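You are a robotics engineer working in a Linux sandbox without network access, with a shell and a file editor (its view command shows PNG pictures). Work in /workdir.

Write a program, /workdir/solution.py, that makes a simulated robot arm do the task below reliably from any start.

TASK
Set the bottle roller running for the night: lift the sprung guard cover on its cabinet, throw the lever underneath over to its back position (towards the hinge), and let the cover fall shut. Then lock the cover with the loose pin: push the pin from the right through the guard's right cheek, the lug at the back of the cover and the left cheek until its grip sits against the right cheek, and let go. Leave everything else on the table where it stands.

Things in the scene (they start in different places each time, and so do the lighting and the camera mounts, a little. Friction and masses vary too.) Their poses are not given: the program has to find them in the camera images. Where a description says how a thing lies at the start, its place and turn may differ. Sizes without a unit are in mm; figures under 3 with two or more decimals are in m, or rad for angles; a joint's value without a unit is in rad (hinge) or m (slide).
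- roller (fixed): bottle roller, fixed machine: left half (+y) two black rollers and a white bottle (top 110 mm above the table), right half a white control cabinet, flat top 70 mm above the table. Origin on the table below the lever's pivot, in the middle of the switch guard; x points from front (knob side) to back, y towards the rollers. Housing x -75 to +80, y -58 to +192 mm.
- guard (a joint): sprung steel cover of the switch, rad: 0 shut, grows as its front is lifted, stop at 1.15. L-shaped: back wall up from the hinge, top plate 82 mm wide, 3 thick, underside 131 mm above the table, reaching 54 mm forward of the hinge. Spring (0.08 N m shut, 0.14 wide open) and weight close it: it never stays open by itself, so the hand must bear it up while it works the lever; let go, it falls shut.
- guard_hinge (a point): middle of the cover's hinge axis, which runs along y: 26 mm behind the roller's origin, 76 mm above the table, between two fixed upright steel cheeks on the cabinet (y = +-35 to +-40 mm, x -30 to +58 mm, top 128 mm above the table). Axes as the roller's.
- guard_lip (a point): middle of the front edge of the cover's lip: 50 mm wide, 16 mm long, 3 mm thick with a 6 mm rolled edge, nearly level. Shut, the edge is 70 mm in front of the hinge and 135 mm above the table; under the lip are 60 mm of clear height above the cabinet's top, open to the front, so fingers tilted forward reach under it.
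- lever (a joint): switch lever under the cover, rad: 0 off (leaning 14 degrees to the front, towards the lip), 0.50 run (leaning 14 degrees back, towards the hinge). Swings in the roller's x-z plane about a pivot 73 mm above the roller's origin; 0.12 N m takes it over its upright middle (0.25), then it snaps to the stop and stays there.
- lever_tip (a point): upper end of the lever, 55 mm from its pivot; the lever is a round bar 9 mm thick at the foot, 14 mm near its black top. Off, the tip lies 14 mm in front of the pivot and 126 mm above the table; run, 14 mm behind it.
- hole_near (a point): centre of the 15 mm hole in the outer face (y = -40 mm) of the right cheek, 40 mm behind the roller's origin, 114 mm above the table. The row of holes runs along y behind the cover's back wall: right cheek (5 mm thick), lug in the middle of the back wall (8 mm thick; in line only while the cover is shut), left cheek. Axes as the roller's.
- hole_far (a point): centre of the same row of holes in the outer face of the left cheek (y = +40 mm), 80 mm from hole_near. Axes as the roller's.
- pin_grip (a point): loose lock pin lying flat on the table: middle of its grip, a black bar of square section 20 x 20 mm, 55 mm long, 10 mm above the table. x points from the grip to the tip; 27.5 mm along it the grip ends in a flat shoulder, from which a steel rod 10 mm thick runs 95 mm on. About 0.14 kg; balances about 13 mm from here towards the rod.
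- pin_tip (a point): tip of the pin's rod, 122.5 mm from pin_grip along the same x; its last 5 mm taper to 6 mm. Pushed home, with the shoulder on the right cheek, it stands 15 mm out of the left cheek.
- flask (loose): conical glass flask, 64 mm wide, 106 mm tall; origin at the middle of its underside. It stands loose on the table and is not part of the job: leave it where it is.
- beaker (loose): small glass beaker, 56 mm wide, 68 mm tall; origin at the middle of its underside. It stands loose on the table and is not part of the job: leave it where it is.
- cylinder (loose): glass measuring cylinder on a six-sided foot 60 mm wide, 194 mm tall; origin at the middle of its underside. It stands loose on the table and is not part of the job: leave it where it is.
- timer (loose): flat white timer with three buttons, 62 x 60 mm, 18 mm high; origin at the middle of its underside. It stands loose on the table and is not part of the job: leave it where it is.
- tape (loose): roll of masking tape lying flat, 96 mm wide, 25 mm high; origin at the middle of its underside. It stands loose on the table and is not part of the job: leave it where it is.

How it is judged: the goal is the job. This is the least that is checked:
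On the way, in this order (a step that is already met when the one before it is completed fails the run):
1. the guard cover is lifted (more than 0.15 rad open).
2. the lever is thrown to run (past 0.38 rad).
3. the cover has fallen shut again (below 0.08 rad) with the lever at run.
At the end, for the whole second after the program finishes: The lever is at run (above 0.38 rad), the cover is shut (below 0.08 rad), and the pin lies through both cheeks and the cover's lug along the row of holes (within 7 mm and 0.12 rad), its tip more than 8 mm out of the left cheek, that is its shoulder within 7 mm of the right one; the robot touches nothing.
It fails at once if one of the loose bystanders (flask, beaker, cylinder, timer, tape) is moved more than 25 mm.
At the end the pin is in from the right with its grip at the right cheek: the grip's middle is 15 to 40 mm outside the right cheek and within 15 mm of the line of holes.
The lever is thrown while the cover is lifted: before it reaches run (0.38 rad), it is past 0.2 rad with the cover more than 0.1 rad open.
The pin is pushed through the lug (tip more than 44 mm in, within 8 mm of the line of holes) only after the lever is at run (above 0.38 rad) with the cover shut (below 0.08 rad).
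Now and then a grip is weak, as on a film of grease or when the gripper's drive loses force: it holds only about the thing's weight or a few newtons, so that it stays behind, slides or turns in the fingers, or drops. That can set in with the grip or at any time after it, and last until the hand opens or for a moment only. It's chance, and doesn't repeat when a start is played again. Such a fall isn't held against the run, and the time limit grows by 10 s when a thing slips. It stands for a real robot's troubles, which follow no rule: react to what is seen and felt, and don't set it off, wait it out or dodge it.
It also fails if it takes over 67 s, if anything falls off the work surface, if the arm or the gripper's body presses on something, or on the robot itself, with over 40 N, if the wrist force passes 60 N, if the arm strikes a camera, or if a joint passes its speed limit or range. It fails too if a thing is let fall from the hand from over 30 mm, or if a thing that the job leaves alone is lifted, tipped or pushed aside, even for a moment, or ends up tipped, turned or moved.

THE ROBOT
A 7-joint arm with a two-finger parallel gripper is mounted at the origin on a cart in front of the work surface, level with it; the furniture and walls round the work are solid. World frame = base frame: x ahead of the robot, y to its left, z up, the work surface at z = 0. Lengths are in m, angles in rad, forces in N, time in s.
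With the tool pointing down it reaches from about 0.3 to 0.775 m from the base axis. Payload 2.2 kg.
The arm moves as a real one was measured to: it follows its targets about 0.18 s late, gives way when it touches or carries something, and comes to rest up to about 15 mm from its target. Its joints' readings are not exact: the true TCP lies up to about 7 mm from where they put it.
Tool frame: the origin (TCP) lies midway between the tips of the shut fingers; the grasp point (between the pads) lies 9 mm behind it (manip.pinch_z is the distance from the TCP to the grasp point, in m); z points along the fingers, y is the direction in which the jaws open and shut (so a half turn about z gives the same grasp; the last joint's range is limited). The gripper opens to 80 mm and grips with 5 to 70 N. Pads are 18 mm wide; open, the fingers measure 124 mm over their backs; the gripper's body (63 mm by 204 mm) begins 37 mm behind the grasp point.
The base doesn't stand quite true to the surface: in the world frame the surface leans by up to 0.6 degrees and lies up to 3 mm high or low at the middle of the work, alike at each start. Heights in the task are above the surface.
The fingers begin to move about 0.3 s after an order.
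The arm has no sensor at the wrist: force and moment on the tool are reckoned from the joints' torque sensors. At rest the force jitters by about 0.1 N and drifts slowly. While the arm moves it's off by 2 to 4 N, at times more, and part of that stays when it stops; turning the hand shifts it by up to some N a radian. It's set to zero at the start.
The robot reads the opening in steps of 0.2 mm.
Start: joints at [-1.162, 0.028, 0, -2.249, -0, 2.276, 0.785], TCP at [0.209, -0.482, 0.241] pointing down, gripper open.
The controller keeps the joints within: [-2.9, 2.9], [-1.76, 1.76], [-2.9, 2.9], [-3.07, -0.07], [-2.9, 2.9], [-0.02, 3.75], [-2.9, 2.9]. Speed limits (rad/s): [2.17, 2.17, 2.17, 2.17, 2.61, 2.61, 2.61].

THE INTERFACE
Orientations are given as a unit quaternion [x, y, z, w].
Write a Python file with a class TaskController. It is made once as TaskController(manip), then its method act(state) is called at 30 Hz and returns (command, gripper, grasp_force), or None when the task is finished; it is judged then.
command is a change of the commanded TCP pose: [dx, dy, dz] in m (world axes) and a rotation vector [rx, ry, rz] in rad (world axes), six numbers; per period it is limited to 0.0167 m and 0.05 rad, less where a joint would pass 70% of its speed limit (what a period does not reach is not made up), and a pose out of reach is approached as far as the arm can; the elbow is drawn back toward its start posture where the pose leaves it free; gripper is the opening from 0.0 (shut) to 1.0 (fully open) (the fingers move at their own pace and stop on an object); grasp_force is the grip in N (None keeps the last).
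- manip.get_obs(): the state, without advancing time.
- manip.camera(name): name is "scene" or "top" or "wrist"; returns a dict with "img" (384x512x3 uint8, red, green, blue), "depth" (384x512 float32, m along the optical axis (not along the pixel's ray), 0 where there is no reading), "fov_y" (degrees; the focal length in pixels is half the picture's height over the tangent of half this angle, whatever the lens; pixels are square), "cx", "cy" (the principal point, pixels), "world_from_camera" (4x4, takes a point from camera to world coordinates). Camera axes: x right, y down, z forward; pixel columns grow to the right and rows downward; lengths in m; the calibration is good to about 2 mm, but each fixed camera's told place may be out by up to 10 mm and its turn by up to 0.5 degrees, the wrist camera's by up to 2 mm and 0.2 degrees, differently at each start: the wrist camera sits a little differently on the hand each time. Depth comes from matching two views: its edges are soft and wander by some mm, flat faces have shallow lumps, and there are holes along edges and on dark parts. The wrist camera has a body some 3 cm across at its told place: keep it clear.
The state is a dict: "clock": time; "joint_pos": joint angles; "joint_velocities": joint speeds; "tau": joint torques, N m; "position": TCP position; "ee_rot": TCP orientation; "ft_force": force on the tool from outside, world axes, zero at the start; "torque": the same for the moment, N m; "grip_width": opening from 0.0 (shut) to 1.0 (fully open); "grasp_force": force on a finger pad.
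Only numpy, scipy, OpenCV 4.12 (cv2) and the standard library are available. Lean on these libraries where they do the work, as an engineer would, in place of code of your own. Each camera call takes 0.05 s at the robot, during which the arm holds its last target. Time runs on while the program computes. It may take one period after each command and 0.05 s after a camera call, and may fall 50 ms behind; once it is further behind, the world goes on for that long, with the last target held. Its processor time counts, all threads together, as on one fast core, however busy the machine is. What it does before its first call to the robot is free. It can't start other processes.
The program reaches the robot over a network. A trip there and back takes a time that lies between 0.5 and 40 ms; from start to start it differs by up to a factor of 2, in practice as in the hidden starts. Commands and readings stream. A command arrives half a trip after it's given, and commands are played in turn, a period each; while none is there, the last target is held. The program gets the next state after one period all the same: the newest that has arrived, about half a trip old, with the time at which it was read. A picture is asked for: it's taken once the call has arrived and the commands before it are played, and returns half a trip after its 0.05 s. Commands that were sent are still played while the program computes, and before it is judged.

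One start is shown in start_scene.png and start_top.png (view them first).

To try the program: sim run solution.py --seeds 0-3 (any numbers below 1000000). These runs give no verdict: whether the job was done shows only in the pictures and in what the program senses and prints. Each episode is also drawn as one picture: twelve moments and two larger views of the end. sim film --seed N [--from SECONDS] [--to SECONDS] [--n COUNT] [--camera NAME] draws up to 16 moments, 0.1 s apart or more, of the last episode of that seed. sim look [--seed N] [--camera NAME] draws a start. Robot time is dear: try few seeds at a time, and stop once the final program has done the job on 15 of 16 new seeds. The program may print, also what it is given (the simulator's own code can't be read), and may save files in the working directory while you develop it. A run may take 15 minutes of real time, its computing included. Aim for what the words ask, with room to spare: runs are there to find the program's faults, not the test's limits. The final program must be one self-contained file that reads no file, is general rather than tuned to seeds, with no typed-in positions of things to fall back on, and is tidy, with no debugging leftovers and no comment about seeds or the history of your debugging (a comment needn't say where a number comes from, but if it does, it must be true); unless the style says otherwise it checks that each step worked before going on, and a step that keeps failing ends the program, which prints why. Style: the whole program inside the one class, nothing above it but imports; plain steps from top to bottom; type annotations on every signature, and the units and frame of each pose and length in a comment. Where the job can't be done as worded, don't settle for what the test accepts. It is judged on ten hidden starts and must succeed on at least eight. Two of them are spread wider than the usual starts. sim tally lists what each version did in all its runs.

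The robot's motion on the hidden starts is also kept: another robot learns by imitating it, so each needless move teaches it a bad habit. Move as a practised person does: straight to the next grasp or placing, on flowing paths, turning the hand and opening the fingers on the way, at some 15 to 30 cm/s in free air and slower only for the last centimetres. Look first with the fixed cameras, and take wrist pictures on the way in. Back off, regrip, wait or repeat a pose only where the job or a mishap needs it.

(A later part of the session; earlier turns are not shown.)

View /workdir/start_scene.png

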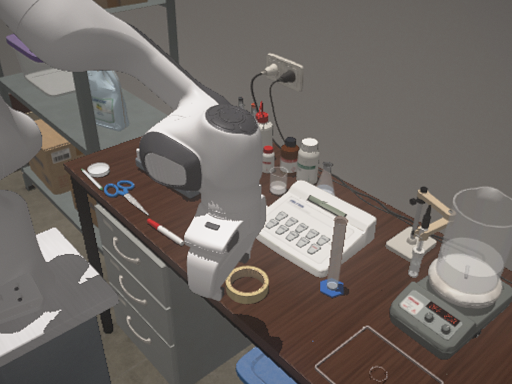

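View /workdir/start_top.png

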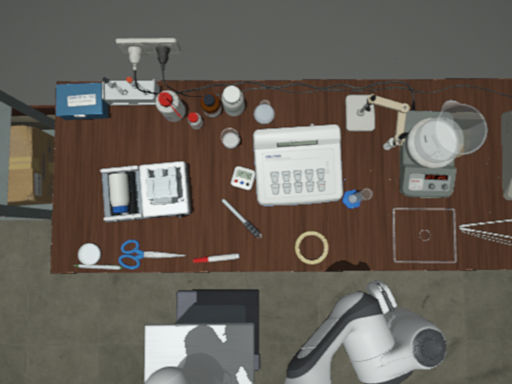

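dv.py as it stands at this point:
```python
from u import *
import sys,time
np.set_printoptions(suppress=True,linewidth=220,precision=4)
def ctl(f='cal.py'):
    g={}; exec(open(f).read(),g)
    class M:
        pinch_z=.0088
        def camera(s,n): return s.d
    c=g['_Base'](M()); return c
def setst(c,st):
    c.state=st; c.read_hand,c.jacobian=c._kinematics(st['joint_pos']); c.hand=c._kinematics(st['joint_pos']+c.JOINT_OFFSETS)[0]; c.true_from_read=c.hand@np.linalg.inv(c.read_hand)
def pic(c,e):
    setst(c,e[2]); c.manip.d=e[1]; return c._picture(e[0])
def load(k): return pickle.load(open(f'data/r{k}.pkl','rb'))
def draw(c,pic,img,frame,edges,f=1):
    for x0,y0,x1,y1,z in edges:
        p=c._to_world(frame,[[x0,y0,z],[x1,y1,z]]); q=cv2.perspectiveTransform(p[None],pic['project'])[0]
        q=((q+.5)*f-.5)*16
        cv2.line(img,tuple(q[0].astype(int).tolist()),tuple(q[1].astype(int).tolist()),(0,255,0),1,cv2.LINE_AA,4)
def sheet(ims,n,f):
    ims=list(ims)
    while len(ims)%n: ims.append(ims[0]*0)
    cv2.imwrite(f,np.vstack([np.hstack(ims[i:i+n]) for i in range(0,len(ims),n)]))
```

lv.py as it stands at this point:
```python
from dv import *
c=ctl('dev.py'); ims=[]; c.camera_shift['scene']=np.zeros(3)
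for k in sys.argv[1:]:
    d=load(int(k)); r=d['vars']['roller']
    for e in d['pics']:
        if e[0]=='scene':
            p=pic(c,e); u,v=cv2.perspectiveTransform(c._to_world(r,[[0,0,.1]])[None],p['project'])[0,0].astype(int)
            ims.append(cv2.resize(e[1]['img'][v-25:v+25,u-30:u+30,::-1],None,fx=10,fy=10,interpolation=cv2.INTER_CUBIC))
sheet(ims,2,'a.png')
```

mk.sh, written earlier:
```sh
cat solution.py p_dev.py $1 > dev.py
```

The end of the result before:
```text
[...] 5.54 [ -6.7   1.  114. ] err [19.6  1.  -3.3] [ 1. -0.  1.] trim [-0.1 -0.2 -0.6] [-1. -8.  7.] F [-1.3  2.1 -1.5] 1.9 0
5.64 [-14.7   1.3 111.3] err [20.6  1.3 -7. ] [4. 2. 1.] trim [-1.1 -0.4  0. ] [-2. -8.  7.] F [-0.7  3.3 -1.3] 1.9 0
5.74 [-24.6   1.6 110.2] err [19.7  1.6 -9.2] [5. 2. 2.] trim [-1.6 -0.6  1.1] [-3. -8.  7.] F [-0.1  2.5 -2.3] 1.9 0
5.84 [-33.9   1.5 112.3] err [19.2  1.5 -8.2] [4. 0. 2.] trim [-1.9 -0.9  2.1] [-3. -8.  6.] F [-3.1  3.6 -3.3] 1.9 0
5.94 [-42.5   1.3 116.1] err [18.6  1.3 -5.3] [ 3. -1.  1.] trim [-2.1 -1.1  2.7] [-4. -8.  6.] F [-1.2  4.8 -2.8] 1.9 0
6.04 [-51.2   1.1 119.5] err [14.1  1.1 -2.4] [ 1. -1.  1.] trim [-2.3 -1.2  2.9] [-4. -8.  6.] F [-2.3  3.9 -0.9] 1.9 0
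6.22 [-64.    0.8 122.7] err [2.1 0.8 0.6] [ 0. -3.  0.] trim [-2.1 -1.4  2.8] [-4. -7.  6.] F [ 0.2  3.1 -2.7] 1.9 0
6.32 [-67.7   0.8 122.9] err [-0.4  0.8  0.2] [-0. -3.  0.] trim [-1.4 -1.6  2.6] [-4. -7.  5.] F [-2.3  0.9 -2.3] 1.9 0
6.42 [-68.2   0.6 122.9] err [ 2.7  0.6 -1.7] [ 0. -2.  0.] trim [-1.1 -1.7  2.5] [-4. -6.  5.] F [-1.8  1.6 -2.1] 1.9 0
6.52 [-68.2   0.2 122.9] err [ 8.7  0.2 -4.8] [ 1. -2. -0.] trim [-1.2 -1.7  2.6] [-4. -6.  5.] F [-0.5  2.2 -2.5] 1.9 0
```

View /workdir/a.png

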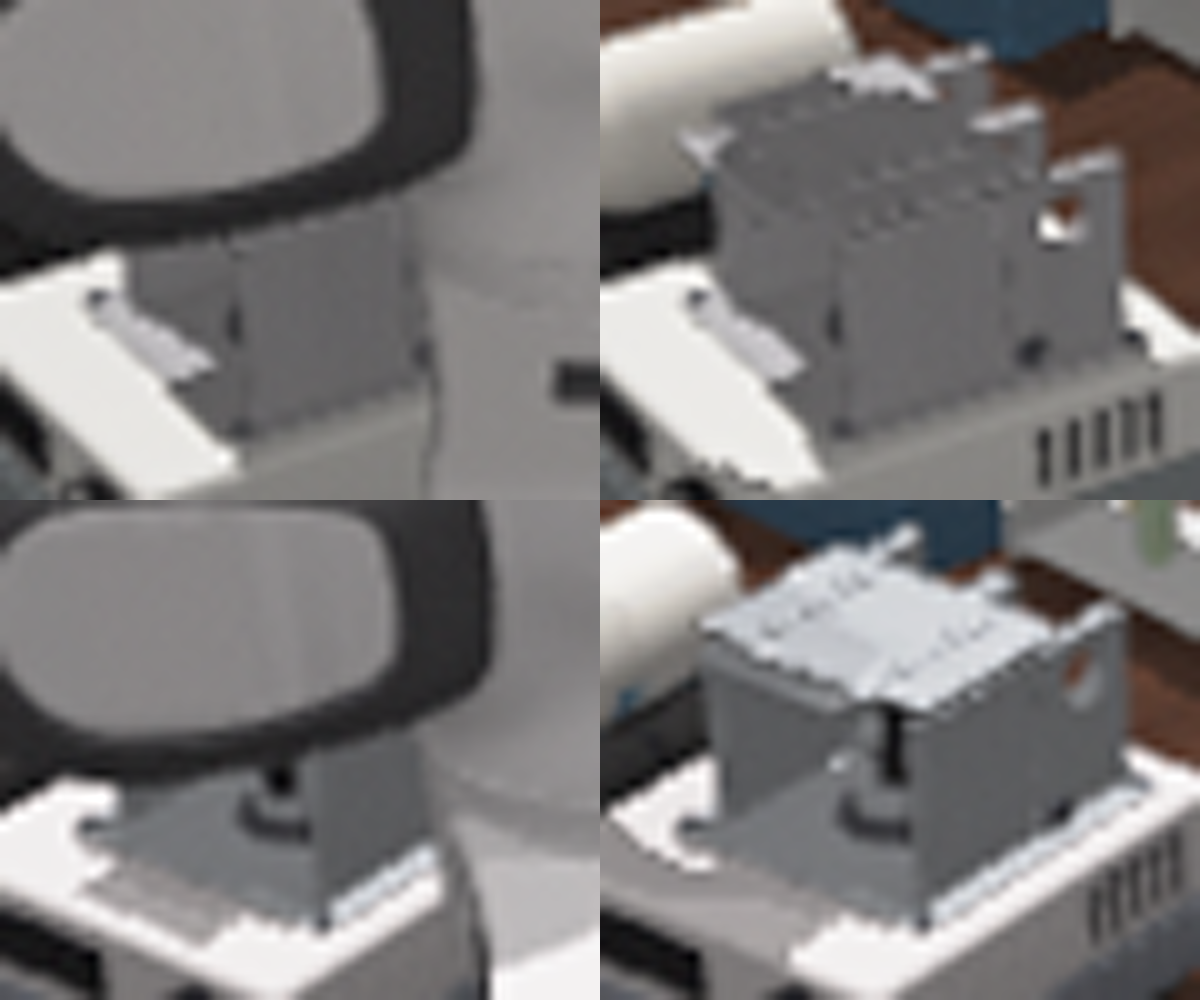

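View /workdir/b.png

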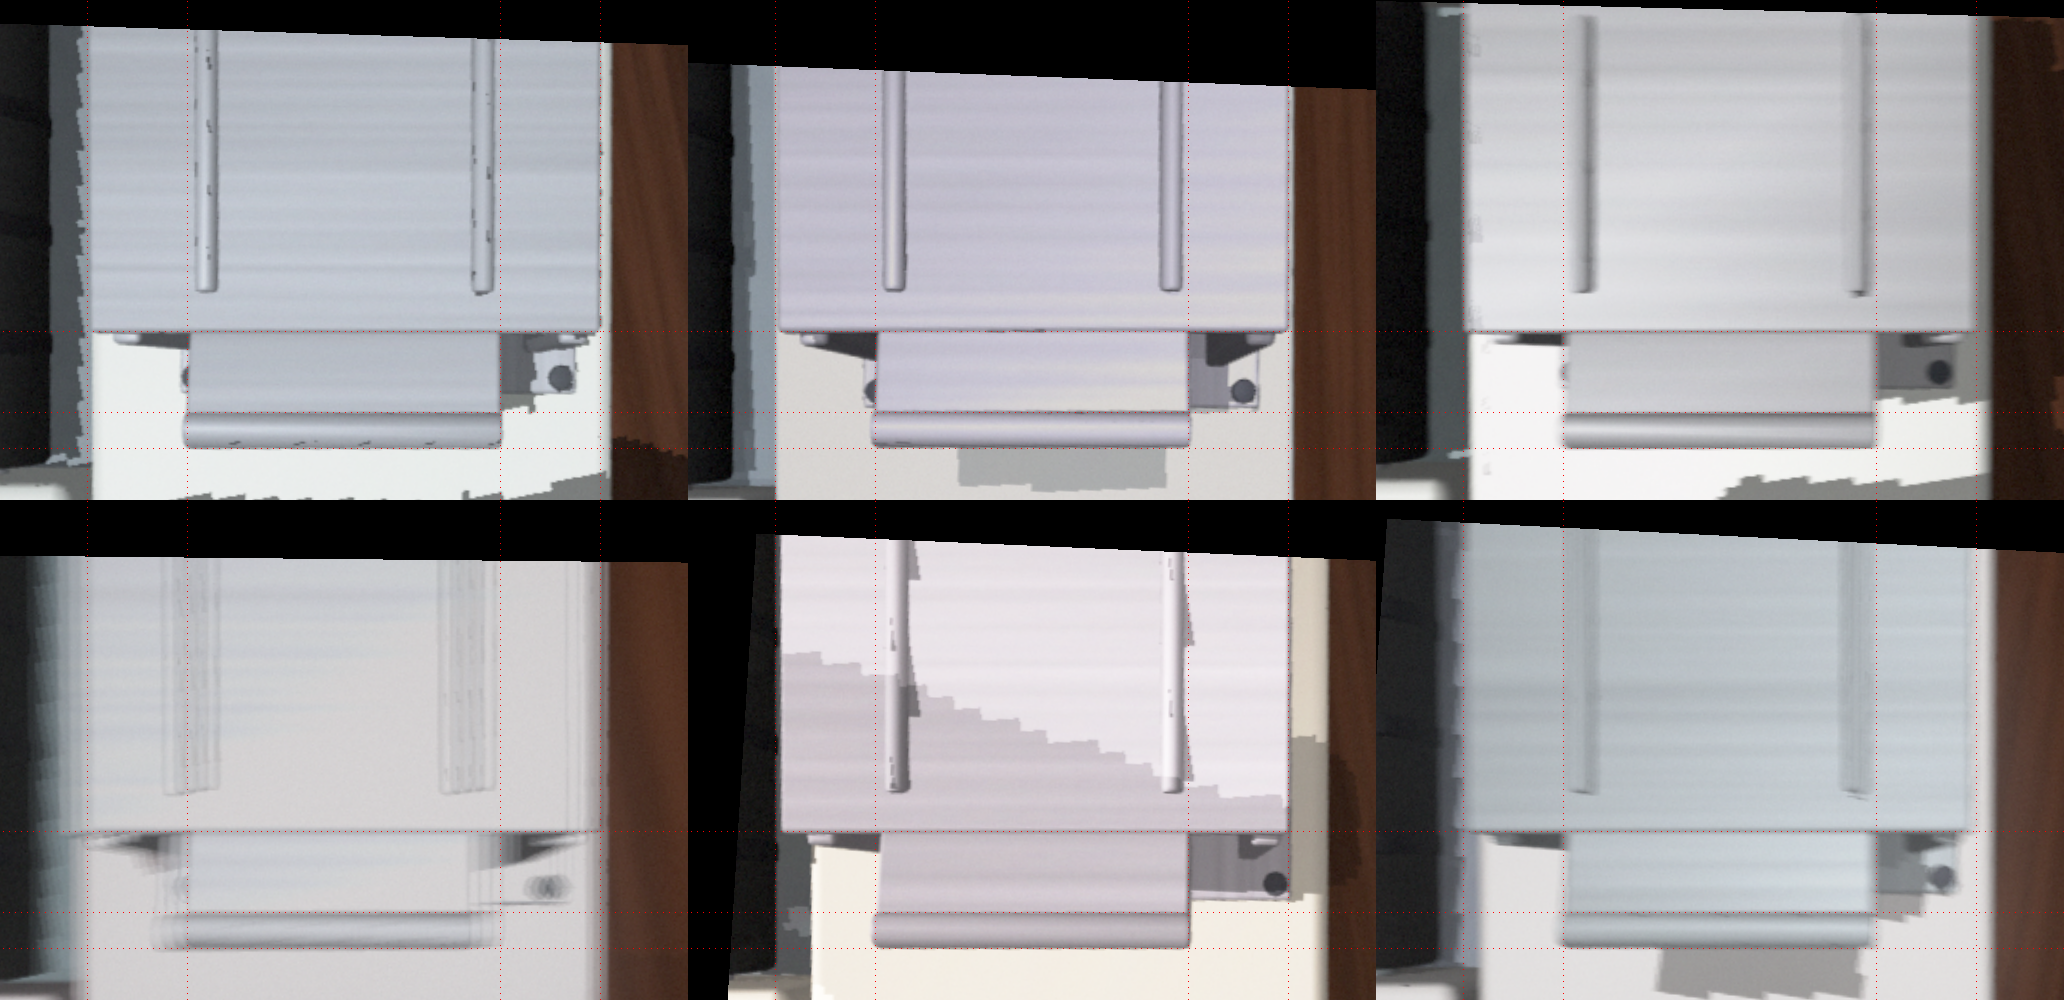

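```bash
cd /workdir; cat > p_lev.py <<'E'
def _job(s):
    s._survey()
    yield from s._go_to_guard()
    yield from s._throw_lever(); yield from s._let_cover_shut()
    s.opening=.08
    s._head_for(np.r_[s._to_world(s.roller,[-.05,0,.18]),s.roller[3],0,0],overlap=.1)
    s._head_for(np.r_[s._to_world(s.roller,[-.03,0,.18]),s.roller[3]+np.pi,0,0],overlap=.3)
    s._head_for(np.r_[s._to_world(s.roller,[-.072,0,.14]),s.roller[3]+np.pi,-.5,0],overlap=0); yield from s._wait(lambda:s._time_left()<-.3,12); s.manip.camera('wrist')
TaskController._job=_job
E
sh mk.sh p_lev.py; sim run dev.py --seeds 9; cat > lv.py <<'E'
from dv import *
c=ctl('dev.py'); d=load(int(sys.argv[1])); c.camera_shift=d['vars']['camera_shift']; r=d['vars']['roller']; e=d['pics'][-1]; p=pic(c,e)
x,y,z=c._to_frame(r,c._points(p,1)).T
for h in np.arange(.085,.125,.005):
    m=(abs(y)<.003)&(abs(z-h)<.002)&(abs(x)<.022); print(round(h,3),np.median(x[m]).round(4) if m.any() else None)
cv2.imwrite('a.png',cv2.resize(e[1]['img'][::-1,::-1,::-1],None,fx=2,fy=2))
E
python3 lv.py 10
```

View /workdir/a.png

```text
seed 9: ran (12.1 s)
  peaks (forces smoothed over 0.04 s; joint_speed as a share of its limit): {'wrist_N': 8.1, 'joint_speed': 0.6}
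  printed:
    3.0 _measure_roller [0.5965, 0.0717, 0.0037, 0.1526] [0.6114, 0.0767, 0.0, 0.1571]
    5.0 _cover_rise 0.0158 
    5.0 _throw_lever None [-0.011, 0.0007, 0.1147]
    6.0 _cover_rise 0.0003 
    saved 10
seed 9 drawn, picture: /workdir/pics/film_36_9.png
1 run
0.085 -0.001
0.09 -0.0004
0.095 0.0004
0.1 0.0011
0.105 0.0024
0.11 0.0018
0.115 -0.0079
0.12 -0.021
```

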